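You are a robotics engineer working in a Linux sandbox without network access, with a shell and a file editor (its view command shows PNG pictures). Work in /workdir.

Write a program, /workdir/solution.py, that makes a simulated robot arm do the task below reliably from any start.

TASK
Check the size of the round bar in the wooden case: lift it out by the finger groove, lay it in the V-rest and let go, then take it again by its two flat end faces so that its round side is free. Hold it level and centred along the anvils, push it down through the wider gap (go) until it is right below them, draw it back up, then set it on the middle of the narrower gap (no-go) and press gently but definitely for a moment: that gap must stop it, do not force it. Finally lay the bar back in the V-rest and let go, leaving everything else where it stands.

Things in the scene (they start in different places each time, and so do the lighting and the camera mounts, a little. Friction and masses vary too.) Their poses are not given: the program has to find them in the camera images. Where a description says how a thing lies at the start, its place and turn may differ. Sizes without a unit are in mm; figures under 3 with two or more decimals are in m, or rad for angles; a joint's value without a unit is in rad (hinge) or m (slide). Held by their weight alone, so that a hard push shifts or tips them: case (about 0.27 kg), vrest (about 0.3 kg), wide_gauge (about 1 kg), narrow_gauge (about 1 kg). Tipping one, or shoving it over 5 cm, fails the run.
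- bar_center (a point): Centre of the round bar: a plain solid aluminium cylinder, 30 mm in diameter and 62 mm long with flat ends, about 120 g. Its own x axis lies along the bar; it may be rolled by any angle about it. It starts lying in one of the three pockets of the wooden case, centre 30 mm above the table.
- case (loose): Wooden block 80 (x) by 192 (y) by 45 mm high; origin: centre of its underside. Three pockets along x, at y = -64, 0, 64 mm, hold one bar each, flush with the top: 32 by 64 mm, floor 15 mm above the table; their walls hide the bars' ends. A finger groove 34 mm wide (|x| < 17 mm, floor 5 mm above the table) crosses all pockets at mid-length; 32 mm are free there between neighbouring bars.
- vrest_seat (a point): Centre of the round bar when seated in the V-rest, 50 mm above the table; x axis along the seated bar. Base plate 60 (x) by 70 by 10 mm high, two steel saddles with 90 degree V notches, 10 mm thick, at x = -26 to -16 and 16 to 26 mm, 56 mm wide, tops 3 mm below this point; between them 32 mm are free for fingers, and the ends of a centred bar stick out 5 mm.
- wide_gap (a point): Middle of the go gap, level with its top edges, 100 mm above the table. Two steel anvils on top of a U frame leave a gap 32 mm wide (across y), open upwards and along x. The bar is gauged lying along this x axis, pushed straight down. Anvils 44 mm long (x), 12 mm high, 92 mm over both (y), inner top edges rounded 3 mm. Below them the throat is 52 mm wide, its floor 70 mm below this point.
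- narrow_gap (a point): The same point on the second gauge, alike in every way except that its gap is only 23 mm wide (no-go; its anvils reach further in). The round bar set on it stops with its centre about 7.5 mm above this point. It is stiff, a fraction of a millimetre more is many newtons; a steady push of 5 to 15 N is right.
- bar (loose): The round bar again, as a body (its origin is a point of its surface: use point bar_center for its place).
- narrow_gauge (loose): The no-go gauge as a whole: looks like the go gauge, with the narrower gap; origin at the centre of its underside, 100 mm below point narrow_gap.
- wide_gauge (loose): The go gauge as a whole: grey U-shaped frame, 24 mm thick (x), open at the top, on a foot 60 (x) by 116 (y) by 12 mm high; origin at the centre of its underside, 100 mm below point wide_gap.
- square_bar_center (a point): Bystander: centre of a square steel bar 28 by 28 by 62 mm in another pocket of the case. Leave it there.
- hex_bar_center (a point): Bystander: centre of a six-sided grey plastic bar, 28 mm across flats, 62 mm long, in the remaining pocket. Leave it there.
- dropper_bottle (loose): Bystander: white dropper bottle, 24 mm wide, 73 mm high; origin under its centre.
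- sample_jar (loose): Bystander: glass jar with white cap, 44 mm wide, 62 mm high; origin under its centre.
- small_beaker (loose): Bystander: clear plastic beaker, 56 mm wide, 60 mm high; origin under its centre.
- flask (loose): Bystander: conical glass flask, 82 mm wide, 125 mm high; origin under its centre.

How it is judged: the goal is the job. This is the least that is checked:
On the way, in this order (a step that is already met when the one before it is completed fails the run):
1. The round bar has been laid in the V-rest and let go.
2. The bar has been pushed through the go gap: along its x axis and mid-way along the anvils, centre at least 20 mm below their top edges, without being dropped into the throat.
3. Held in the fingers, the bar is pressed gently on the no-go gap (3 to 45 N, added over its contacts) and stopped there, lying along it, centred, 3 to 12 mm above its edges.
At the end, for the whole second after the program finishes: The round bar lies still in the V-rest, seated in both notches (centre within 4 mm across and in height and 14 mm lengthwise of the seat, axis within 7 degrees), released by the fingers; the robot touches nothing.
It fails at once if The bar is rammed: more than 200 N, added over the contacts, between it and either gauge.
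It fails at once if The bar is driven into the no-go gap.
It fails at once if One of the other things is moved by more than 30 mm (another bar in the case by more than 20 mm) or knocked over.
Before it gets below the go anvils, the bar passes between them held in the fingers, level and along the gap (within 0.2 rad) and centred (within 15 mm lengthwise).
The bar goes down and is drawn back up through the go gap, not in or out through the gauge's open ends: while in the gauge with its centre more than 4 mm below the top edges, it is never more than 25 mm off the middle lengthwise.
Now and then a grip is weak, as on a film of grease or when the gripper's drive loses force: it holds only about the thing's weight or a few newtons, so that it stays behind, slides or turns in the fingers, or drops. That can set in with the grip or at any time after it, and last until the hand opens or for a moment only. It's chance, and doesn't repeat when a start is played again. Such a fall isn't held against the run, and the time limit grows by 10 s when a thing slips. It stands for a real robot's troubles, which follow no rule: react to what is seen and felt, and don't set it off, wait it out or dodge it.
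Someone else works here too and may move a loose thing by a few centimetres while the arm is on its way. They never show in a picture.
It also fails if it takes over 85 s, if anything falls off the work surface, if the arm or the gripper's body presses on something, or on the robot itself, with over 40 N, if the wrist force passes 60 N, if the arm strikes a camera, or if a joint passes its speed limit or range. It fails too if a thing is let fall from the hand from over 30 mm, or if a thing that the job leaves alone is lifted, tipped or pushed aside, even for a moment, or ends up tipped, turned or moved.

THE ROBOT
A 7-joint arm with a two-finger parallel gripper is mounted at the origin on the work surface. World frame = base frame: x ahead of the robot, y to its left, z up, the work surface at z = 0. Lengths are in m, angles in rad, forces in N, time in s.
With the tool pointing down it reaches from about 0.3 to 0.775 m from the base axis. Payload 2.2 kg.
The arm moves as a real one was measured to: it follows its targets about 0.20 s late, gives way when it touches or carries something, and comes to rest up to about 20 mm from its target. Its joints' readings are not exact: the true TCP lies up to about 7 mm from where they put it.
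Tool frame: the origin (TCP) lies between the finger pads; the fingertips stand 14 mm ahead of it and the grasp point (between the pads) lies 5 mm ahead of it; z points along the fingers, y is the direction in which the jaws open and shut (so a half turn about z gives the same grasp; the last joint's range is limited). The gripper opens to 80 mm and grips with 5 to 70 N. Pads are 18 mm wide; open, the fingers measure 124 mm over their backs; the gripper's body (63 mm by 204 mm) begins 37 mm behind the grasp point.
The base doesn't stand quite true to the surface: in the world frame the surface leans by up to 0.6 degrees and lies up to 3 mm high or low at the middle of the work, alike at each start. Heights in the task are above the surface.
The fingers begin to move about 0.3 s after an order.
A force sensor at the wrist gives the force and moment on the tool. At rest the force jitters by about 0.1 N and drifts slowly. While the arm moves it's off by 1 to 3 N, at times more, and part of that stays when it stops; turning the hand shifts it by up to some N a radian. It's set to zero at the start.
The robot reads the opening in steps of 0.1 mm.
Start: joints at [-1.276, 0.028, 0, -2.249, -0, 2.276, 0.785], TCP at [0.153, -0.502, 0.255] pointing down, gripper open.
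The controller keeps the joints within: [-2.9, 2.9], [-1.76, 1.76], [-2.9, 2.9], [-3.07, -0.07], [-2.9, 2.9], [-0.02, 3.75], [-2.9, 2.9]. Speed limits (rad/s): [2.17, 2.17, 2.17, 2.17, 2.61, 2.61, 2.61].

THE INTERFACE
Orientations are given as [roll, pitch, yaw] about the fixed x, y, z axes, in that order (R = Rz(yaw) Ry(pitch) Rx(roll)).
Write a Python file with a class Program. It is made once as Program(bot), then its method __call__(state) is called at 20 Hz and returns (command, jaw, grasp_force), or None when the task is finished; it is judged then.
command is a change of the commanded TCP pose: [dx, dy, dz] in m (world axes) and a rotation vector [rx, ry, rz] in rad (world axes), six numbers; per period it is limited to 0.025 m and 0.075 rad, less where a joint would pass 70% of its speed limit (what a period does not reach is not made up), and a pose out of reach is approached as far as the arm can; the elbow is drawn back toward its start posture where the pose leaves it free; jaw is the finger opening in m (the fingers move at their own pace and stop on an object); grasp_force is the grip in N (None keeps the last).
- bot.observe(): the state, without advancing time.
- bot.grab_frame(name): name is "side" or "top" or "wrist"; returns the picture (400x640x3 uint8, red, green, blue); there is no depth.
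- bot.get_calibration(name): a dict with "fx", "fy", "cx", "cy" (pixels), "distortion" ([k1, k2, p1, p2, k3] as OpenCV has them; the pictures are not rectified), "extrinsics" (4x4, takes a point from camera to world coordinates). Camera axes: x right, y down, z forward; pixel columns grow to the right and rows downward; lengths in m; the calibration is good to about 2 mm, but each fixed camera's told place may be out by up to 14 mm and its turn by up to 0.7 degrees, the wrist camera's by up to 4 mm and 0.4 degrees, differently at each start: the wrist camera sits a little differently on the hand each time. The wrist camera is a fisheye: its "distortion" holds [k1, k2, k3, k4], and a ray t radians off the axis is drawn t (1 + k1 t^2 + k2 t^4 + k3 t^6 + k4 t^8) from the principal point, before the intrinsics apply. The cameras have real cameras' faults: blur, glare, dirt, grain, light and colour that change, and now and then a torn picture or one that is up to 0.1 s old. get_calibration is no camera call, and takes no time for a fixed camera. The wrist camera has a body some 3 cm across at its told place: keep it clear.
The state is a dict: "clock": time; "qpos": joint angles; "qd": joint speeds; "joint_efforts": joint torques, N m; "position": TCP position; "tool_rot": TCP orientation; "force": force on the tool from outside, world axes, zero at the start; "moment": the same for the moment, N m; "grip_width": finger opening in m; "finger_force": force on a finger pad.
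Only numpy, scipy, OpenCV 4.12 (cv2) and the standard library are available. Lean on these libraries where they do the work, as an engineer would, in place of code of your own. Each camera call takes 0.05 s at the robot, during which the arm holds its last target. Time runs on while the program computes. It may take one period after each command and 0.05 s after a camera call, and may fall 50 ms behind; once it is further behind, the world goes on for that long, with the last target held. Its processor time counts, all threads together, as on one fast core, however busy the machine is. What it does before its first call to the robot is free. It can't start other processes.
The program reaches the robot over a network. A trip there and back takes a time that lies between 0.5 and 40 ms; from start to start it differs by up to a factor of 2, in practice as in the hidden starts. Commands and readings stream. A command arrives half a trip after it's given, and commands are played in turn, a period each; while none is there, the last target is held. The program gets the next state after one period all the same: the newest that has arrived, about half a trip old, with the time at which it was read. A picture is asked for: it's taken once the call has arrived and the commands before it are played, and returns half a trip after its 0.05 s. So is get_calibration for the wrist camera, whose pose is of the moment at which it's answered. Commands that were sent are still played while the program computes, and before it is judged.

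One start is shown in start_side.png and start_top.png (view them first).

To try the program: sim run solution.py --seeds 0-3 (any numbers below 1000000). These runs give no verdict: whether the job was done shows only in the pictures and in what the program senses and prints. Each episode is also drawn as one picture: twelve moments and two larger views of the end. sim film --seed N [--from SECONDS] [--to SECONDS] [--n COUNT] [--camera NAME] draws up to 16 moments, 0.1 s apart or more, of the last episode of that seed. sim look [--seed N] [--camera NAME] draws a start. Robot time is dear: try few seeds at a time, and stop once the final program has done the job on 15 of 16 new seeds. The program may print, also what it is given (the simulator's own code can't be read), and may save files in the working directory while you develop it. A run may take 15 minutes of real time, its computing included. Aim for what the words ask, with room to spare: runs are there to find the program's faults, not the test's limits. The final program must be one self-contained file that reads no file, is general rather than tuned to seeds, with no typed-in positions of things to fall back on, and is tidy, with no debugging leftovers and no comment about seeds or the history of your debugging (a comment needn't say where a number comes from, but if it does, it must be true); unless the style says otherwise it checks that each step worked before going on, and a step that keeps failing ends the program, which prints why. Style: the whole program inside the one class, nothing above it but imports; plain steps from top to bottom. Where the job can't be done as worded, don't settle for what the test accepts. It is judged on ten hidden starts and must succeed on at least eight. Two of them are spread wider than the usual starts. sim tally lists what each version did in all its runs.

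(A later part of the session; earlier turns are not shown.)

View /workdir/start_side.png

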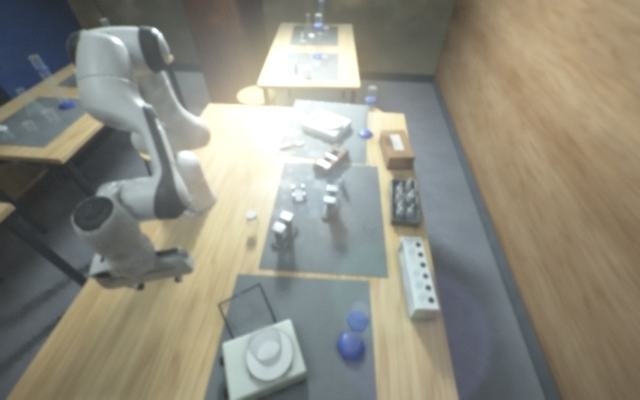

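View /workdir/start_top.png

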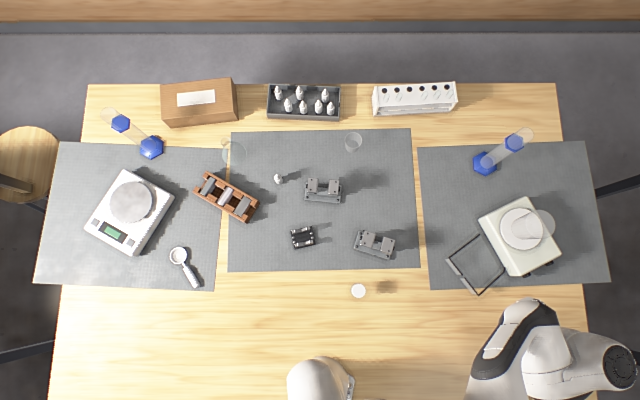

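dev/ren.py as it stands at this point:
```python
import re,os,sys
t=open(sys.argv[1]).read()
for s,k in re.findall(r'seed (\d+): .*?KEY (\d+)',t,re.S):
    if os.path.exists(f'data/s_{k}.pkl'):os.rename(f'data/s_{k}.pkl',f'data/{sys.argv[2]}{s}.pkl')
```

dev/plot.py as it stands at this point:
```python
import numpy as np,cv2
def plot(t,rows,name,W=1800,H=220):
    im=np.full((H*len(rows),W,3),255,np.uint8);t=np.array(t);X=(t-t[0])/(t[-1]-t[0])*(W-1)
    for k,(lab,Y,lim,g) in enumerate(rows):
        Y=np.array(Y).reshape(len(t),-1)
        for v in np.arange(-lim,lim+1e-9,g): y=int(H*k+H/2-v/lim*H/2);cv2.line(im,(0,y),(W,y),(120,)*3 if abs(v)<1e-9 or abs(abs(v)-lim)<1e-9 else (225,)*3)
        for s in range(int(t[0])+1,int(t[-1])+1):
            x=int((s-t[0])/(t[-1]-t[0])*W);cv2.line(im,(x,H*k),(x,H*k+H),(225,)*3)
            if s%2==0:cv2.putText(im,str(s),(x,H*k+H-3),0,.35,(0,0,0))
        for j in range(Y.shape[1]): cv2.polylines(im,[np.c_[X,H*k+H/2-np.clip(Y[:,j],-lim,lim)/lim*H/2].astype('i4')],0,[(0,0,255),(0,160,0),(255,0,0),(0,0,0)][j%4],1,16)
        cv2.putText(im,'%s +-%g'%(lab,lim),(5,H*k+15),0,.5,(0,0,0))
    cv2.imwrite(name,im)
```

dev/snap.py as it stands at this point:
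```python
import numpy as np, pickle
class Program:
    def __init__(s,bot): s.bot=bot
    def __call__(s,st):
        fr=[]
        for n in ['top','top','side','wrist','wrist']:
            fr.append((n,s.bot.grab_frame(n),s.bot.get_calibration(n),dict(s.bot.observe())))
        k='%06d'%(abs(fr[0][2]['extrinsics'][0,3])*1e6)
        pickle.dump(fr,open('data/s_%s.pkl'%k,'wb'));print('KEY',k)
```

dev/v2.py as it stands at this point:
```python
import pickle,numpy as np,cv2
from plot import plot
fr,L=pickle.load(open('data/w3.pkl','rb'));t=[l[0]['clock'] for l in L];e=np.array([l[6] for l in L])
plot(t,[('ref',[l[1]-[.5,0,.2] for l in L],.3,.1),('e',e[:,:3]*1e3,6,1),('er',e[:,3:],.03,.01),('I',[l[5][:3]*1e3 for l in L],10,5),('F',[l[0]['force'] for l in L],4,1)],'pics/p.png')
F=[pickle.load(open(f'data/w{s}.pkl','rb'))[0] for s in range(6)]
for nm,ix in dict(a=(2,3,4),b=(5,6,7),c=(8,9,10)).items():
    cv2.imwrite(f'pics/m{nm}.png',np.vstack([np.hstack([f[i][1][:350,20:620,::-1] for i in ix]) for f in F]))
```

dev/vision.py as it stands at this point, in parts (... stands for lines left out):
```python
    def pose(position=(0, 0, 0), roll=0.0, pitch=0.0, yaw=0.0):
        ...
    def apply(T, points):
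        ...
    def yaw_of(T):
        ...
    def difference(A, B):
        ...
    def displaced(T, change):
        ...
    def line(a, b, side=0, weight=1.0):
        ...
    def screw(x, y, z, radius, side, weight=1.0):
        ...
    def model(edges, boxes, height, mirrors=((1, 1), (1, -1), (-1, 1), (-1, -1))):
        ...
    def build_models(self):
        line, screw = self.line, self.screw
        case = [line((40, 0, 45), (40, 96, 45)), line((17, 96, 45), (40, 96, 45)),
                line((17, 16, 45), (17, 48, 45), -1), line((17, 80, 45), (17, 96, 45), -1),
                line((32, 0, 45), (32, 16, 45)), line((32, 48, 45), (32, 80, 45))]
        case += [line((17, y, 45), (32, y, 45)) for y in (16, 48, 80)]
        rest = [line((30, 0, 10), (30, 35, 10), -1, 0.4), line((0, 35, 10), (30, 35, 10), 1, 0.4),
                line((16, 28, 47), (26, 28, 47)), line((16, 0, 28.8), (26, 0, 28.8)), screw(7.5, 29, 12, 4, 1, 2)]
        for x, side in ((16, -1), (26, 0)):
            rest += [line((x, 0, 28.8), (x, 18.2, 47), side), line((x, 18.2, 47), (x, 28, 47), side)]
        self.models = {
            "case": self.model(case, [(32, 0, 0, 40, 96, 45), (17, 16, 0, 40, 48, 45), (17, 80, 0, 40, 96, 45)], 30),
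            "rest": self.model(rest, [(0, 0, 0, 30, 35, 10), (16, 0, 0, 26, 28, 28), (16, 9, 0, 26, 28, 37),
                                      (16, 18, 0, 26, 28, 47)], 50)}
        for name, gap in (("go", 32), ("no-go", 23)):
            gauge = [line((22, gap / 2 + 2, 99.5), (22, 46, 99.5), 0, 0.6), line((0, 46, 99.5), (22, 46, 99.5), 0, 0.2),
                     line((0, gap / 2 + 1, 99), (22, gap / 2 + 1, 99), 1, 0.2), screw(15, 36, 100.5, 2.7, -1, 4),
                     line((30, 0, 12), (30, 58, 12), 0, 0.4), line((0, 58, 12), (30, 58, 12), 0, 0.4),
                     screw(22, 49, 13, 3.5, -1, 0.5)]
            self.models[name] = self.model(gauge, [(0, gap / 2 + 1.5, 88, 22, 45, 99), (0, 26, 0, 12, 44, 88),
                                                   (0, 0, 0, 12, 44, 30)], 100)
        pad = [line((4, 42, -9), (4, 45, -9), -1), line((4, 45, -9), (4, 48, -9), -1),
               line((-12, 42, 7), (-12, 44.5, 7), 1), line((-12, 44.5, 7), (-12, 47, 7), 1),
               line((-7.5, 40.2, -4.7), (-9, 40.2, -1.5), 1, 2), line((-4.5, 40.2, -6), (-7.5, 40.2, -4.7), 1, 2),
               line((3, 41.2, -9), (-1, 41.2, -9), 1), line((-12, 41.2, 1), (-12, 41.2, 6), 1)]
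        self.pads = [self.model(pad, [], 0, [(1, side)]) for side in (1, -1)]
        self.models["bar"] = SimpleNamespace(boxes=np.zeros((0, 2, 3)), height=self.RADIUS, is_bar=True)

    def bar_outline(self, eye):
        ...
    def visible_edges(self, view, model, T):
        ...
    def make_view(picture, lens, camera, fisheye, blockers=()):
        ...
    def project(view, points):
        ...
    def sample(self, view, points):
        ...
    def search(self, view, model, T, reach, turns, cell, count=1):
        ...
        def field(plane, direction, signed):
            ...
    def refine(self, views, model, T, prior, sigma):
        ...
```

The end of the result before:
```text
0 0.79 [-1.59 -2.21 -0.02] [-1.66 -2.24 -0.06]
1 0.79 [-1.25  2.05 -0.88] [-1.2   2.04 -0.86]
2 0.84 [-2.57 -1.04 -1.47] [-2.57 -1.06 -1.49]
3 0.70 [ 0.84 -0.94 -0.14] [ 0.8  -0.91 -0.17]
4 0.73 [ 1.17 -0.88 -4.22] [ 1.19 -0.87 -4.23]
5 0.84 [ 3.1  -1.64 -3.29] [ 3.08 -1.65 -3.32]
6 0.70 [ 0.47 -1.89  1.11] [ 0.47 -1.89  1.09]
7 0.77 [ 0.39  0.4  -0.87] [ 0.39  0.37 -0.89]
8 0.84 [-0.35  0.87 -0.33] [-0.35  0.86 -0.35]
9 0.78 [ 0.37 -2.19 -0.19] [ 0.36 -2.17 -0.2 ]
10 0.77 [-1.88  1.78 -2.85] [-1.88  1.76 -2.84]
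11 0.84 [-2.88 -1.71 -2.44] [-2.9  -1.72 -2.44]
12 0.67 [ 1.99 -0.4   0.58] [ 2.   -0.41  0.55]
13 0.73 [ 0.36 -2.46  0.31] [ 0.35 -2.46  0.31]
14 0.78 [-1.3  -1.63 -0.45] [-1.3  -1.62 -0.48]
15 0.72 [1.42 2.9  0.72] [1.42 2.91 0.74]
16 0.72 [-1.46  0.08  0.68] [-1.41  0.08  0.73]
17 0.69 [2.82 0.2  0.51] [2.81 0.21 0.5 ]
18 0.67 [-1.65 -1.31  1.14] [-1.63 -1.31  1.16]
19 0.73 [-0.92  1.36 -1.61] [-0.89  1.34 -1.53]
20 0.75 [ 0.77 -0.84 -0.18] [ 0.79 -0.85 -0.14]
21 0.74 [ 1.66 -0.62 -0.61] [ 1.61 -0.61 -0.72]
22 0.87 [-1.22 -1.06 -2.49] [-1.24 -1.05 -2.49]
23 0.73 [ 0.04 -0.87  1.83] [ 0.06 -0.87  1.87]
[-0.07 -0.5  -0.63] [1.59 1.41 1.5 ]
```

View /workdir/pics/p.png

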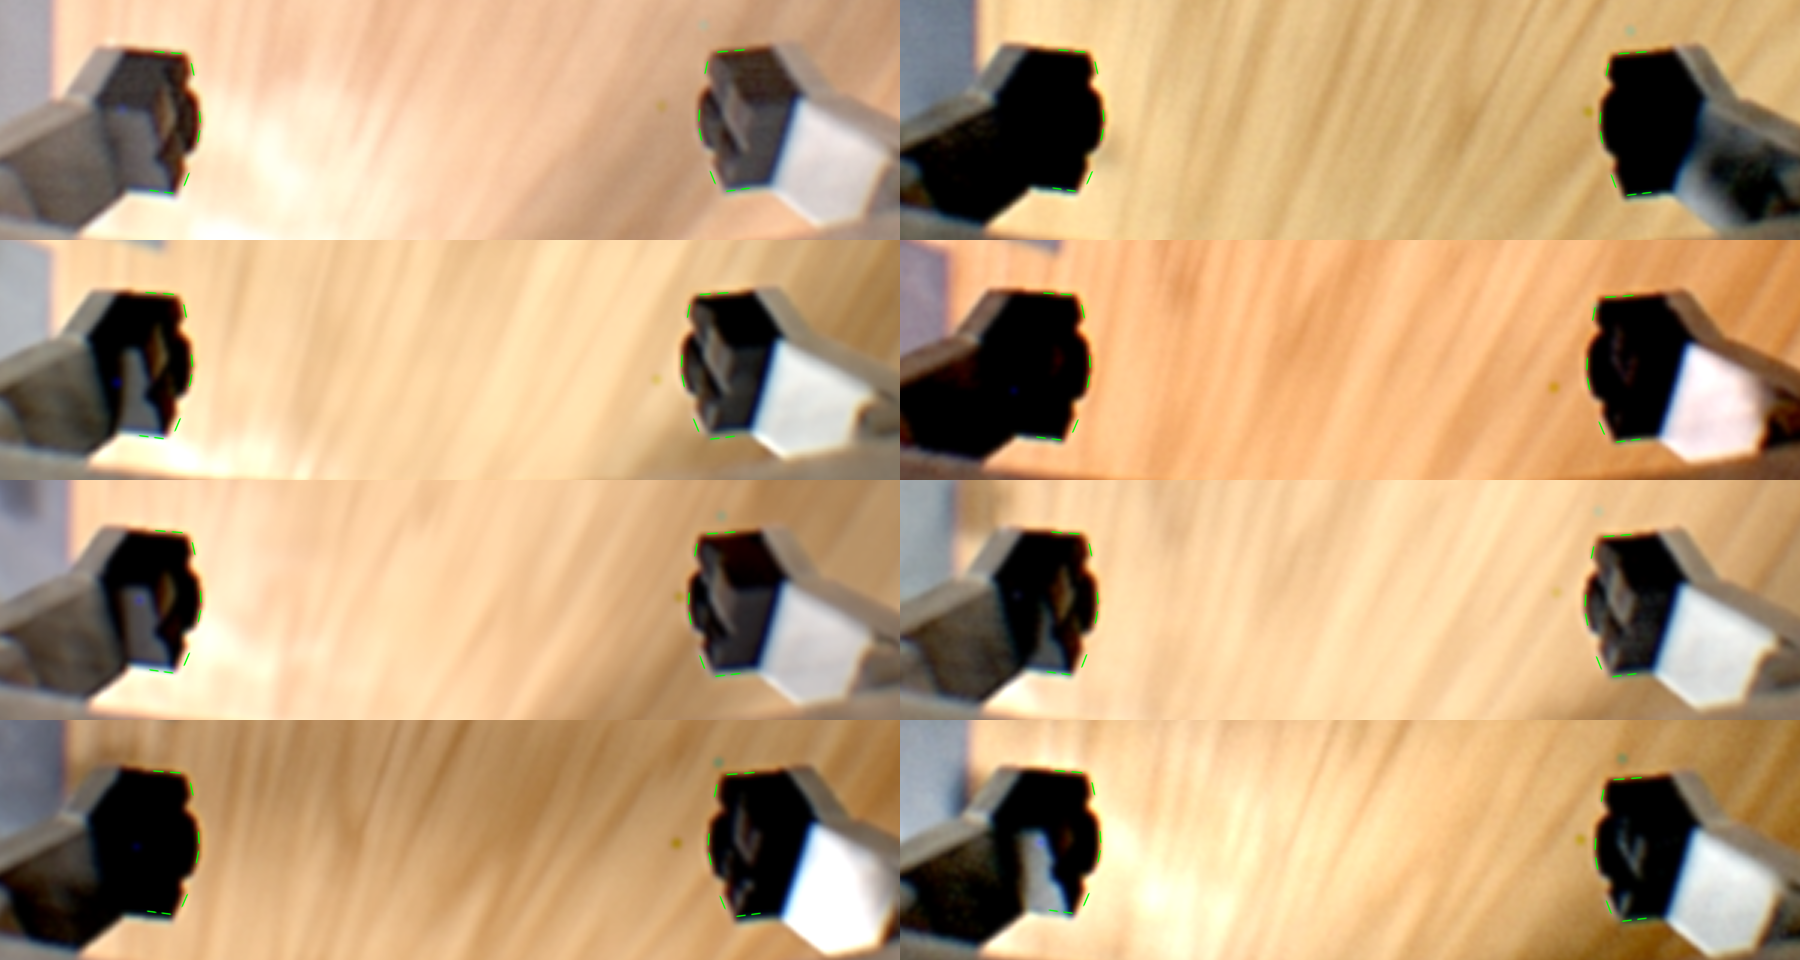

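```bash
cd /workdir; sed -i 's/line((3, 41.2, -9), (-1, 41.2, -9), 1), line((-12, 41.2, 1), (-12, 41.2, 6), 1)/line((3, 41.6, -9), (-1, 41.6, -9), 1), line((-12, 41.9, 1), (-12, 41.9, 6), 1)/' dev/vision.py
cat > dev/main.py <<'E'
    """Gauges the round bar: case, V-rest, go gap, no-go gap, V-rest.

    Poses are 4x4 matrices. The hand frame has its origin at the grasp point, z up the fingers, y across the jaws and
    x towards the wrist camera. Steps that move the arm are generators, which yield one command per period.
    """

    RADIUS, LENGTH, BAR_WEIGHT = 0.015, 0.062, 1.2
    PERIOD = 0.05
    GRIP_FORCE = 60.0
    PRESS_FORCE = 9.0
    TRAVEL_HEIGHT = 0.15
    BODY_HEIGHT = 0.037

    # The arm's kinematics (a, d, sign of the twist), and its stiffness, friction and sag as fitted to test moves.
    LINKS = ((0, 0.333, 0), (0, 0, -1), (0, 0.316, 1), (0.0825, 0, 1), (-0.0825, 0.384, -1), (0, 0, 1), (0.088, 0, 1))
    JOINT_STIFFNESS = np.array([40, 30, 50, 25, 35, 25, 10])
    HAND_STIFFNESS = np.array([400, 400, 400, 15, 15, 15])
    FRICTION = np.array([0.78, 1.09, 0.68, 0.81, 0.78, 0.57, 0.34])
    SAG = 2.6

    class Setback(Exception):
        """A step did not work out and is to be tried again."""

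    def __init__(self, bot):
        self.bot = bot
        self.build_models()
        self.hand_in_tool = self.pose((0, 0, 0.005), roll=np.pi)
        self.read(bot.observe())
        self.target = self.commanded = self.hand
        self.recent_targets = [self.hand] * 6
        self.trim, self.sliding = np.zeros(6), np.zeros(7)
        self.force, self.force_zero, self.push = np.zeros(3), np.zeros(3), 0.0
        self.jaw = 0.08
        self.things, self.table = {}, 0.0
        self.bar_place = "case"
        self.held, self.held_by_ends, self.held_width = None, False, None
        self.steps = self.job()

    def __call__(self, state):
        self.read(state)
        self.force += 0.5 * (np.asarray(state["force"]) - self.force)
        return next(self.steps, None)

    # ------------------------------------------------------------------ the job

    def job(self):
        steps = (("look over the table", self.survey),
                 ("lay the bar in the V-rest", self.first_lay),
                 ("pass the go gap", self.check_go),
                 ("press on the no-go gap", self.check_no_go),
                 ("lay the bar back in the V-rest", self.last_lay))
        for name, step in steps:
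            for _ in range(4):
                try:
                    yield from step()
                    print(f"{self.state['clock']:.1f} s: done: {name}")
                    break
                except self.Setback as why:
                    print(f"{self.state['clock']:.1f} s: setback: {why}")
                    self.halt()
            else:
                print(f"Stopping: could not {name}.")
                return

    def survey(self):
        yield from self.wait(0.05)
        self.calibrate_wrist_camera()
        view = self.top_start = self.top_view()
        for names in (["case"], ["rest"], ["go", "no-go"]):
            model = self.models[names[-1]]
            found = self.search(view, model, self.pose((0.53, 0, model.height)), (0.27, 0.5),
                                np.arange(-np.pi / 2, np.pi / 2, 0.09), 0.0025, 6)
            fits = []
            for score, T in found:
                if all(np.linalg.norm((T - other)[:2, 3]) > 0.07 for other in self.things.values()):
                    T, match = self.refine([view], model, T, T, [0.02, 0.02, 0.0005, 0.001, 0.001, 0.2])
                    fits.append((score + match, T))
            fits = sorted(fits, key=lambda fit: -fit[0])[:len(names)]
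            if len(fits) < len(names) or fits[-1][0] < 0.7:
                self.things = {}
                raise self.Setback(f"the top camera does not show: {names[-1]}")
            poses = [T for _, T in fits]
            if len(poses) == 2:
                poses.sort(key=lambda T: -self.gap_evidence(view, T))
            self.things.update(zip(names, poses))
        self.bar_profiles = [self.profiles(view, self.things["case"])]

    def first_lay(self):
        if self.held is None:
            yield from self.take_bar()
        yield from self.lay_in_rest()

    def check_go(self):
        yield from self.hold_by_ends()
        gap = yield from self.line_up_with_gap("go")
        yield from self.slide(gap, -0.030, 0.022, 8.0)
        yield from self.wait(0.3)
        depth = -self.bar_in(gap)[2]
        yield from self.slide(gap, 0.03, 0.03, 8.0)
        yield from self.rise(gap[2, 3] + 0.045 - self.held[2, 3])
        self.check_grip()
        if depth < 0.026:
            raise self.Setback("the bar did not get below the go anvils")

    def check_no_go(self):
        yield from self.hold_by_ends()
        gap = yield from self.line_up_with_gap("no-go")
        if not (yield from self.slide(gap, 0.002, 0.014, 2.5)):
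            raise self.Setback("nothing stopped the bar at the no-go gap")
        steady = 0
        for _ in range(60):
            felt = self.felt()[2]
            self.push = np.clip(self.push + 0.15 * (self.PRESS_FORCE - felt), 0, 2 * self.PRESS_FORCE)
            self.give_way(gap[:3, 1])
            yield from self.tick()
            steady = steady + 1 if abs(felt - self.PRESS_FORCE) < 3 else 0
            height = self.bar_in(gap)[2]
            if steady == 16 or height < 0.002:
                break
        self.push = 0.0
        yield from self.rise(gap[2, 3] + 0.045 - self.held[2, 3])
        self.check_grip()
        if steady < 16 or not 0.002 < height < 0.013:
            raise self.Setback("the bar did not rest steadily on the no-go gap")

    def last_lay(self):
        if self.held is None:
            yield from self.take_bar()
        yield from self.lay_in_rest()
        yield from self.look_at_bar_in_rest(self.yaw_of(self.target))

    # ------------------------------------------------------------------ handling the bar

    def hold_by_ends(self):
        if self.held is not None and self.held_by_ends:
            return
        if self.held is None and self.bar_place != "rest":
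            yield from self.take_bar()
        if self.held is not None:
            yield from self.lay_in_rest()
        yield from self.take_from_rest()

    def take_bar(self):
        if self.bar_place == "case":
            yield from self.take_from_case()
        elif self.bar_place == "rest":
            yield from self.take_from_rest()
        else:
            raise self.Setback("lost")

    def take_from_case(self):
        self.jaw = 0.044
        yaw = self.grasp_yaw(self.things["case"], 0)
        view = yield from self.look_at("case", yaw, 0.04, 0.16)
        case = self.things["case"]
        self.table = case[2, 3] - self.models["case"].height
        self.bar_profiles.append(self.profiles(view, case))
        pocket = self.round_pocket()

        # The hand leans so that its end beyond the case passes over the bottles.
        for _ in range(3):
            bar = self.things["case"] @ self.pose((0, 0.064 * pocket, 0))
            lean = 0.1 * pocket * np.sign(np.cos(yaw - self.yaw_of(bar)))
            grasp = self.pose(bar[:3, 3] + [0, 0, 0.002], roll=lean, yaw=self.grasp_yaw(bar, 0))
            yield from self.move(self.raised(grasp, 0.05))
            yield from self.settle()
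            before = self.things["case"]
            self.locate("case", 0.04)
            if np.linalg.norm((self.things["case"] - before)[:2, 3]) < 0.005:
                break
        bar = self.things["case"] @ self.pose((0, 0.064 * pocket, 0))
        grasp = self.pose(bar[:3, 3] + [0, 0, 0.002], roll=lean, yaw=self.grasp_yaw(bar, 0))
        yield from self.grasp(bar, grasp, by_ends=False)

    def take_from_rest(self):
        self.jaw = 0.08
        yaw = self.grasp_yaw(self.things["rest"], np.pi / 2)
        bar = yield from self.look_at_bar_in_rest(yaw)
        yaw = self.grasp_yaw(bar, np.pi / 2)

        # Next to a gauge the fingers take the end faces higher up, so that the hand's body stays above the anvils.
        options = [self.pose(bar[:3, 3] + [0, 0, up], yaw=yaw) for up in (0.003, 0.016)]
        grasp = next((option for option in options if self.headroom(option) > 0.003), options[-1])
        yield from self.move(self.raised(grasp, 0.045))
        yield from self.grasp(bar, grasp, by_ends=True)

    def grasp(self, bar, grasp, by_ends):
        """Come down on the bar from above, close the fingers on it and lift it."""
        self.force_zero = self.force.copy()
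        yield from self.move(grasp, speed=0.06, guard=7.0)
        yield from self.settle(0.001)
        self.jaw = 0.0
        yield from self.wait_for_fingers()
        width = self.LENGTH if by_ends else 2 * self.RADIUS
        if abs(self.state["grip_width"] - width) > 0.0015:
            found = self.state["grip_width"]
            yield from self.let_go(width + 0.016)
            raise self.Setback(f"the fingers closed to {found * 1000:.1f} mm, which is not the round bar")

        # Closing centres the bar between the pads and turns it square to them.
        centre = self.apply(np.linalg.inv(self.hand), bar[:3, 3]) * [1, 0, 1]
        self.held = self.pose(centre, yaw=np.pi / 2 if by_ends else 0.0)
        self.held_by_ends, self.held_width = by_ends, self.state["grip_width"]
        yield from self.move(self.raised(self.target, 0.035), speed=0.06)
        self.bar_place = "hand"

    def lay_in_rest(self):
        yaw = self.grasp_yaw(self.things["rest"], self.yaw_of(self.held))
        yield from self.look_at("rest", yaw, 0.05, 0.13)
        self.check_grip()
        seat = self.things["rest"]

        # Held by its side the bar may roll with the hand, which lifts one end of the hand's body over a gauge.
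        rolls = [0.0] if self.held_by_ends else sorted(np.arange(-0.28, 0.29, 0.02), key=abs)
        options = [self.hand_for(seat, roll) for roll in rolls]
        down = max(options, key=lambda option: min(self.headroom(option), 0.005))
        yield from self.move(self.raised(down, 0.045))
        self.debug_look("hover_rest")
        yield from self.move(self.raised(down, 0.009), speed=0.08, guard=7.0)
        yield from self.settle(0.001)
        self.force_zero = self.force.copy()
        if not (yield from self.slide(seat, -0.007, 0.014, 2.5)):
            raise self.Setback("the bar did not meet the V-rest")
        height = self.bar_in(seat)[2]
        if height > 0.006:
            raise self.Setback("the bar met something above the V-rest's seat")
        self.table = seat[2, 3] + height - self.models["rest"].height
        self.bar_place = "rest"
        yield from self.let_go(self.held_width + 0.018)

    def let_go(self, opening):
        self.held, self.jaw = None, min(opening, 0.08)
        yield from self.wait_for_fingers()
        yield from self.move(self.raised(self.target, 0.04), speed=0.1)

    def line_up_with_gap(self, name):
        """Bring the bar level over a gauge's gap, and return the gap's pose."""
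        for _ in range(2):
            yaw = self.grasp_yaw(self.things[name], np.pi / 2)
            view = yield from self.look_at(name, yaw, 0.052, 0.143 - self.held[2, 3])
            if (self.gap_evidence(view, self.things[name]) > 0) == (name == "go"):
                break
            self.things["go"], self.things["no-go"] = self.things["no-go"], self.things["go"]
        else:
            raise self.Setback(f"neither gauge shows the {name} gap")
        self.check_grip()
        gap = self.things[name]
        yield from self.move(self.raised(self.hand_for(gap), 0.024), speed=0.12)
        yield from self.settle(0.0006)
        self.debug_look("hover_" + name)
        self.force_zero = self.force.copy()
        return gap

    def hand_for(self, place, roll=0.0):
        """The hand pose that lays the held bar level at a place, along its x axis and rolled about it."""
        turn = self.yaw_of(self.held)
        bar = self.pose(place[:3, 3], roll=roll, yaw=self.grasp_yaw(place, turn) + turn)
        return bar @ np.linalg.inv(self.held)

    def bar_in(self, place):
        """The held bar's centre in the frame of a place."""
        return (np.linalg.inv(place) @ self.hand @ self.held)[:3, 3]

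    def grasp_yaw(self, place, turn):
        """The hand's yaw at that turn from a place's x axis: the nearer of the two that the last joint allows."""
        def cost(yaw):
            last_joint = abs(np.pi / 4 + np.arctan2(place[1, 3], place[0, 3]) - yaw)
            return abs((yaw - self.yaw_of(self.target) + np.pi) % (2 * np.pi) - np.pi) + 0.5 * last_joint + 10 * (last_joint > 2.6)
        return min(self.yaw_of(place) - turn + np.pi * np.arange(-2, 3), key=cost)

    def headroom(self, hand):
        """How far the hand's body stays above the gauges' anvils at that pose."""
        room = 1.0
        for name in ("go", "no-go"):
            margin = 0.006 if name in self.seen_close else 0.035
            top = np.stack(np.meshgrid(np.linspace(-0.022, 0.022, 12), np.linspace(-0.046, 0.046, 24), [0]), -1)
            top = self.apply(self.things[name], top.reshape(-1, 3))
            top[:, 2] = self.table + self.models[name].height
            top = self.apply(np.linalg.inv(hand), top)
            under = np.all(np.abs(top[:, :2]) < np.add([0.032, 0.102], margin), axis=1)
            room = np.min(self.BODY_HEIGHT - top[under, 2], initial=room)
        return room

    # ------------------------------------------------------------------ looking

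    def calibrate_wrist_camera(self):
        """Correct the camera's told place on the hand so that the open finger pads appear where they are."""
        self.lens = self.bot.get_calibration("wrist")
        mount = np.linalg.inv(self.hand) @ self.lens["extrinsics"]
        shifts = []
        for _ in range(3):
            view = self.make_view(self.bot.grab_frame("wrist"), self.lens, mount, True)
            normal, pull = 0.002 * np.eye(3), np.zeros(3)
            for pad in self.pads:
                T = self.search(view, pad, np.eye(4), 0.008, [0], 0.0005)[0][1]
                T, match = self.refine([view], pad, T, T, [0.01, 0.01] + [1e-5] * 4)
                ray = self.apply(T, pad.ends.mean((0, 1))) - mount[:3, 3]
                across = (np.eye(3) - np.outer(ray, ray) / (ray @ ray)) * (match > 0.45)
                normal, pull = normal + across, pull + across @ T[:3, 3]
            shifts.append(np.linalg.solve(normal, pull))
        self.mount = self.pose(-np.median(shifts, axis=0)) @ mount
        self.seen_close = set()

    def top_view(self):
        lens = self.bot.get_calibration("top")
        picture = np.median([self.bot.grab_frame("top") for _ in range(3)], axis=0)
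        return self.make_view(picture, lens, lens["extrinsics"], False)

    def wrist_view(self, with_bar=True):
        picture = self.bot.grab_frame("wrist")
        self.read(self.bot.observe())
        pad = self.state["grip_width"] / 2
        blockers = [(self.hand, np.array([[(-0.032, -0.104, self.BODY_HEIGHT), (0.022, 0.104, 0.12)],
                                          [(-0.014, pad, -0.01), (0.009, pad + 0.02, self.BODY_HEIGHT)],
                                          [(-0.014, -pad - 0.02, -0.01), (0.009, -pad, self.BODY_HEIGHT)]]))]
        if with_bar and self.held is not None:
            blockers.append(self.bar_blocker(self.hand @ self.held))
        elif with_bar and self.bar_place == "rest":
            blockers.append(self.bar_blocker(self.things["rest"]))
        return self.make_view(picture, self.lens, self.hand @ self.mount, True, blockers)

    def bar_blocker(self, bar):
        corners = np.array([(0.032, 0.015, 0.007), (0.032, 0.012, 0.012), (0.032, 0.007, 0.015)])
        return bar, np.stack([-corners, corners], 1)

    def fit(self, view, name, reach):
        """A thing's pose near where it was last seen, and how well it matches."""
        model, last = self.models[name], self.things[name]
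        guess = self.pose((*last[:2, 3], self.table + model.height), yaw=self.yaw_of(last))
        score, T = self.search(view, model, guess, reach, np.arange(-0.35, 0.36, 0.05), 0.0015)[0]
        height_doubt = {"case": 0.006, "rest": 0.0007}.get(name, 0.003)
        T, match = self.refine([view], model, T, T, [0.02, 0.02, height_doubt, 0.006, 0.006, 0.2])
        return self.pose(T[:3, 3], yaw=self.yaw_of(T)), score + match

    def locate(self, name, reach):
        """Update a thing's pose from two wrist pictures that agree, and return the last view."""
        earlier = None
        for _ in range(5):
            view = self.wrist_view()
            T, match = self.fit(view, name, reach)
            if match < 0.62:
                continue
            if earlier is not None and np.abs(self.difference(T, earlier) / ([0.001] * 3 + [0.02] * 3)).max() < 1:
                self.things[name] = self.displaced(T, self.difference(earlier, T) / 2)
                self.seen_close.add(name)
                return view
            earlier = self.things[name] = T
            reach = 0.012
        raise self.Setback(f"the wrist camera does not show: {name}")

    def look_at(self, name, yaw, back, height):
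        """Travel to stand back from a thing, so that the camera is over it, and locate it."""
        for _ in range(2):
            before = self.things[name]
            yield from self.travel(self.pose((*before[:2, 3], self.table + height), yaw=yaw) @ self.pose((-back, 0, 0)))
            view = self.locate(name, 0.06)
            if np.linalg.norm((self.things[name] - before)[:2, 3]) < (0.015 if "go" in name else 0.03):
                break
        if name == "rest":
            for gauge in ("go", "no-go"):
                if np.linalg.norm((self.things[gauge] - self.things["rest"])[:2, 3]) < 0.2:
                    T, match = self.fit(view, gauge, 0.04)
                    if match > 0.72:
                        self.things[gauge] = T
                        self.seen_close.add(gauge)
        return view

    def look_at_bar_in_rest(self, yaw):
        yield from self.look_at("rest", yaw, 0.045, 0.115)
        self.debug_look("bar_in_rest")
        return self.things["rest"]

    def check_grip(self):
        self.debug_look("grip")

    def debug_look(self, tag):
        pass

    def gap_evidence(self, view, gauge):
        """Positive if the anvils' bright tops begin where the go gap ends, negative for the no-go gap."""
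        across = np.arange(0.008, 0.0225, 0.0005)
        evidence = 0.0
        for side in (1, -1):
            grid = np.stack(np.meshgrid(np.linspace(-0.018, 0.018, 15), side * across, [-0.001]), -1)[:, :, 0]
            rise = np.gradient(np.log(self.sample(view, self.apply(gauge, grid)).mean((1, 2)) + view.floor))
            evidence += rise[(across > 0.015) & (across < 0.0195)].max() - rise[(across > 0.01) & (across < 0.0143)].max()
        return evidence

    def profiles(self, view, case):
        """The brightness across the top of the bar in each pocket."""
        grid = np.stack(np.meshgrid(np.linspace(-0.024, 0.024, 13), np.linspace(-0.012, 0.012, 25), [0.013]), -1)[:, :, 0]
        case = self.pose(case[:3, 3], yaw=(self.yaw_of(case) + np.pi / 2) % np.pi - np.pi / 2)
        return np.array([self.sample(view, self.apply(case, grid + [0, y, 0])).mean((1, 2)) for y in (-0.064, 0, 0.064)])

    def round_pocket(self):
        """The round bar's pocket, -1, 0 or 1: the square bar is evenly bright, and the plastic bar is the duller of the rest."""
        brightness = np.log(np.array(self.bar_profiles) + 5)
        square = brightness.std(2).sum(0).argmin()
        peaks = brightness.max(2).sum(0)
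        peaks[square] = -np.inf
        return int(peaks.argmax()) - 1

    # ------------------------------------------------------------------ moving

    def read(self, state):
        self.state = state
        self.hand = self.pose(state["position"], *state["tool_rot"]) @ self.hand_in_tool

    def felt(self):
        return self.force - self.force_zero

    def raised(self, T, up):
        return self.displaced(T, [0, 0, up, 0, 0, 0])

    def jacobian(self, point):
        T, axes, origins = np.eye(4), [], []
        for (a, d, twist), angle in zip(self.LINKS, self.state["qpos"]):
            c, s, straight = np.cos(angle), np.sin(angle), 1 - abs(twist)
            T = T @ [[c, -s, 0, a], [s * straight, c * straight, -twist, -d * twist],
                     [s * twist, c * twist, straight, d * straight], [0, 0, 0, 1]]
            axes.append(T[:3, 2])
            origins.append(T[:3, 3])
        return np.c_[np.cross(axes, point - np.array(origins)), axes].T

    def tick(self):
        """One period of following the target.

        The arm is a spring with friction in its joints. The command leads the target by the stretch that overcomes
        friction and weight, and a slow trim takes up what is left.
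        """
        recent = self.recent_targets = self.recent_targets[1:] + [self.target]
        error = self.difference(recent[0], self.hand)
        velocity = self.difference(recent[-1], recent[-2]) / self.PERIOD
        J = self.jacobian(self.hand[:3, 3])
        flange = self.jacobian(self.apply(self.hand, (0, 0, 0.1036)))
        inverse = np.linalg.pinv(J)
        wanted = inverse @ (velocity + 5 * error) + (np.eye(7) - inverse @ J) @ self.state["qd"]
        self.sliding += 0.7 * (np.tanh(wanted / 0.006) - self.sliding)
        calm = 1 / (1 + np.sum((velocity / ([0.05] * 3 + [0.2] * 3)) ** 2))
        bound = np.array([0.003] * 3 + [0.01] * 3)
        self.trim = np.clip(self.trim + 0.06 * calm * np.clip(error, -bound, bound), -5 * bound, 5 * bound)
        load = self.SAG + self.BAR_WEIGHT * (self.held is not None) - self.push
        stiffness = np.diag(self.JOINT_STIFFNESS) + flange.T * self.HAND_STIFFNESS @ flange
        lead = self.trim + J @ np.linalg.solve(stiffness, self.FRICTION * self.sliding + load * J[2])

        tool = np.linalg.inv(self.hand_in_tool)
        command = self.difference(self.displaced(self.target, lead) @ tool, self.commanded @ tool)
        command /= max(1, np.linalg.norm(command[:3]) / 0.024, np.linalg.norm(command[3:]) / 0.072)
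        self.commanded = self.displaced(self.commanded @ tool, command) @ self.hand_in_tool
        yield command, self.jaw, self.GRIP_FORCE

        if self.held is not None and self.state["grip_width"] < self.held_width - 0.004:
            self.held, self.jaw = None, self.held_width + 0.014
            raise self.Setback("the bar slipped from the fingers")

    def halt(self):
        """Make the hand's present pose the target."""
        self.target, self.push = self.hand, 0.0
        self.recent_targets = [self.hand] * len(self.recent_targets)

    def wait(self, seconds):
        for _ in range(round(seconds / self.PERIOD)):
            yield from self.tick()

    def wait_for_fingers(self):
        yield from self.wait(0.4)
        widths = []
        while len(widths) < 3 or (np.ptp(widths[-3:]) > 0.0003 and len(widths) < 30):
            widths.append(self.state["grip_width"])
            yield from self.tick()

    def settle(self, tolerance=0.003):
        """Wait until the hand is still and near its target."""
        for period in range(25):
            before = self.hand
            yield from self.tick()
            still = np.linalg.norm((self.hand - before)[:3, 3]) < 0.00025
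            if period > 3 and still and np.linalg.norm((self.hand - self.target)[:2, 3]) < tolerance:
                break

    def move(self, goal, speed=0.25, guard=None):
        """Move straight and smoothly to a pose. With a guard, a larger force than that is a setback."""
        start, change = self.target, self.difference(goal, self.target)
        distance, angle = np.linalg.norm(change[:3]), np.linalg.norm(change[3:])
        count = int(max(0.3 + distance / speed, 2.4 * distance ** 0.5, 0.3 + angle / 0.95) / self.PERIOD)
        for u in np.linspace(0, 1, count + 1)[1:]:
            self.target = self.displaced(start, change * u * u * (3 - 2 * u))
            yield from self.tick()
            if guard and np.linalg.norm(self.felt()) > guard:
                raise self.Setback("the hand met something on its way")

    def rise(self, height):
        if self.target[2, 3] < height - 0.002:
            yield from self.move(self.raised(self.target, height - self.target[2, 3]), speed=0.15)

    def travel(self, goal):
        """Go to a pose, over the top of everything if it is far off."""
        if np.linalg.norm((goal - self.target)[:2, 3]) > 0.075:
            height = self.table + self.TRAVEL_HEIGHT
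            yield from self.rise(height)
            yield from self.move(self.raised(goal, max(height - goal[2, 3], 0)))
        else:
            yield from self.rise(min(goal[2, 3], self.table + 0.11))
        if np.abs(goal - self.target).max() > 1e-4:
            yield from self.move(goal)
        yield from self.settle()

    def give_way(self, axis):
        """Let a sideways force along that axis shift the target."""
        force = self.felt() @ axis
        shift = np.clip(force - np.clip(force, -1.2, 1.2), -2, 2) * 0.00008
        self.target = self.displaced(self.target, np.r_[shift * axis, 0, 0, 0])

    def slide(self, place, height, speed, stop_force):
        """Move the held bar straight up or down to a height over a place. True if a force stops it first."""
        remaining = place[2, 3] + height - (self.target @ self.held)[2, 3]
        count = max(1, round(abs(remaining) / speed / self.PERIOD))
        for period in range(count + 5):
            self.target = self.raised(self.target, remaining / count * (period < count))
            self.give_way(place[:3, 1])
            yield from self.tick()
            if -np.sign(remaining) * self.felt()[2] > stop_force:
                self.halt()
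                return True
        return False
E
cat > dev/wrap.py <<'E'


import pickle
Base=Program
class Program(Base):
    def __init__(s,bot):
        s.L=[];s.V=[];s.E=[];super().__init__(bot)
    def __call__(s,st):
        try: r=super().__call__(st)
        except Exception:
            import traceback;print(traceback.format_exc());r=None
        s.L.append((dict(st),s.recent_targets[0],s.hand,s.trim.copy(),s.felt(),s.held,s.push))
        if r is None or st['clock']>84 and len(s.L)%20==0:
            k='%06d'%(abs(s.bot.get_calibration('top')['extrinsics'][0,3])*1e6)
            pickle.dump((s.V,s.L,s.E),open('data/s_%s.pkl'%k,'wb'));print('KEY',k)
        return r
    def note(s,*a): s.E.append((s.state['clock'],)+a)
    def make_view(s,pic,lens,cam,fish,blockers=()):
        v=Base.make_view(pic,lens,cam,fish,blockers)
        s.V.append(dict(t=s.state['clock'],pic=pic.astype('u1'),lens=lens,cam=cam,fish=fish,blockers=blockers,hand=s.hand,held=s.held,things=dict(s.things),tag=None,fits=[],table=s.table));v.k=len(s.V)-1
        return v
    def refine(s,views,m,*a):
        r=super().refine(views,m,*a);name=[k for k,x in s.models.items() if x is m]
        if name:s.V[views[0].k]['fits'].append((name[0],)+tuple(r))
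        return r
    def fit(s,v,name,*a,**k):
        r=super().fit(v,name,*a,**k);s.note('fit',name,np.round(r[0][:3,3]*1e3,1),round(np.degrees(s.yaw_of(r[0])),1),round(r[1],2));return r
    def debug_look(s,tag):
        s.wrist_view();s.V[-1]['tag']=tag
    def gap_evidence(s,v,g):
        r=super().gap_evidence(v,g);s.note('gap',v.fisheye,round(r,3));return r
    def slide(s,place,*a,**k):
        s.note('slide from',np.round(s.bar_in(place)*1e3,1),'held',np.round(s.held[:3,3]*1e3,1));r=yield from super().slide(place,*a,**k);s.note('slide to',r,np.round(s.bar_in(place)*1e3,1),np.round(s.felt(),1));return r
    def grasp(s,bar,g,by_ends,**k):
        s.note('grasp',np.round((g-bar)[:3,3]*1e3,1),'room',round(s.headroom(g),4),s.seen_close.copy());yield from super().grasp(bar,g,by_ends,**k);s.note('width',s.held_width)
E
cat > dev/go.sh <<'E'
#!/bin/bash
cd /workdir; cat dev/head.py dev/main.py dev/vision.py > solution.py; cat solution.py dev/wrap.py > dev/logged.py
sim run dev/logged.py --seeds $1 > dev/last.log; python3 dev/ren.py dev/last.log r; grep -v -e KEY -e drawn -e printed: dev/last.log | sed 's/(forces smoothed.*limit)//'
E
cat > dev/show.py <<'E'
import pickle,sys,numpy as np
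from plot import plot
from scipy.spatial.transform import Rotation as Ro
V,L,E=pickle.load(open(f'data/r{sys.argv[1]}.pkl','rb'))
for e in E:print('%.1f'%e[0],*e[1:])
if len(sys.argv)>2:L=[l for l in L if float(sys.argv[2])<l[0]['clock']<float(sys.argv[3])]
t=[l[0]['clock'] for l in L]
plot(t,[('pos',[l[2][:3,3]-[.5,0,.1] for l in L],.3,.1),('z',[l[2][2,3]-.1 for l in L],.08,.02),('e',[(l[1]-l[2])[:3,3]*1e3 for l in L],4,1),('F',[l[4] for l in L],12,2),('w,ff',[[l[0]['grip_width']*1e3,l[0]['finger_force']] for l in L],80,20)],'pics/p.png',H=200)
E
chmod +x dev/go.sh; dev/go.sh 0,5; python3 dev/show.py 5|cut -c1-150;python3 dev/show.py 0
```

View /workdir/pics/p.png

```text
seed 0: ran (1.76 s)
  peaks : {'wrist_N': 0.06, 'joint_speed': 0.0}
    Traceback (most recent call last):
      File "/workdir/dev/logged.py", line 784, in __call__
        try: r=super().__call__(st)
               ~~~~~~~~~~~~~~~~^^^^
      File "/workdir/dev/logged.py", line 50, in __call__
        return next(self.steps, None)
      File "/workdir/dev/logged.py", line 63, in job
        yield from step()
      File "/workdir/dev/logged.py", line 76, in survey
        view = self.top_start = self.top_view()
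                                ~~~~~~~~~~~~~^^
      File "/workdir/dev/logged.py", line 315, in top_view
        return self.make_view(picture, lens, lens["extrinsics"], False)
               ~~~~~~~~~~~~~~^^^^^^^^^^^^^^^^^^^^^^^^^^^^^^^^^^^^^^^^^^
      File "/workdir/dev/logged.py", line 794, in make_view
        v=Base.make_view(pic,lens,cam,fish,blockers)
      File "/workdir/dev/logged.py", line 656, in make_view
        median = cv2.medianBlur(picture, 3)
    cv2.error: OpenCV(4.12.0) /io/opencv/modules/imgproc/src/median_blur.simd.hpp:887: error: (-210:Unsupported format or combination of formats)  in function 'medianBlur'
    
    
seed 5: ran (1.74 s)
  peaks : {'wrist_N': 0.06, 'joint_speed': 0.0}
    Traceback (most recent call last):
      File "/workdir/dev/logged.py", line 784, in __call__
        try: r=super().__call__(st)
               ~~~~~~~~~~~~~~~~^^^^
      File "/workdir/dev/logged.py", line 50, in __call__
        return next(self.steps, None)
      File "/workdir/dev/logged.py", line 63, in job
        yield from step()
      File "/workdir/dev/logged.py", line 76, in survey
        view = self.top_start = self.top_view()
                                ~~~~~~~~~~~~~^^
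      File "/workdir/dev/logged.py", line 315, in top_view
        return self.make_view(picture, lens, lens["extrinsics"], False)
               ~~~~~~~~~~~~~~^^^^^^^^^^^^^^^^^^^^^^^^^^^^^^^^^^^^^^^^^^
      File "/workdir/dev/logged.py", line 794, in make_view
        v=Base.make_view(pic,lens,cam,fish,blockers)
      File "/workdir/dev/logged.py", line 656, in make_view
        median = cv2.medianBlur(picture, 3)
    cv2.error: OpenCV(4.12.0) /io/opencv/modules/imgproc/src/median_blur.simd.hpp:887: error: (-210:Unsupported format or combination of formats)  in function 'medianBlur'
    
    
2 run
```

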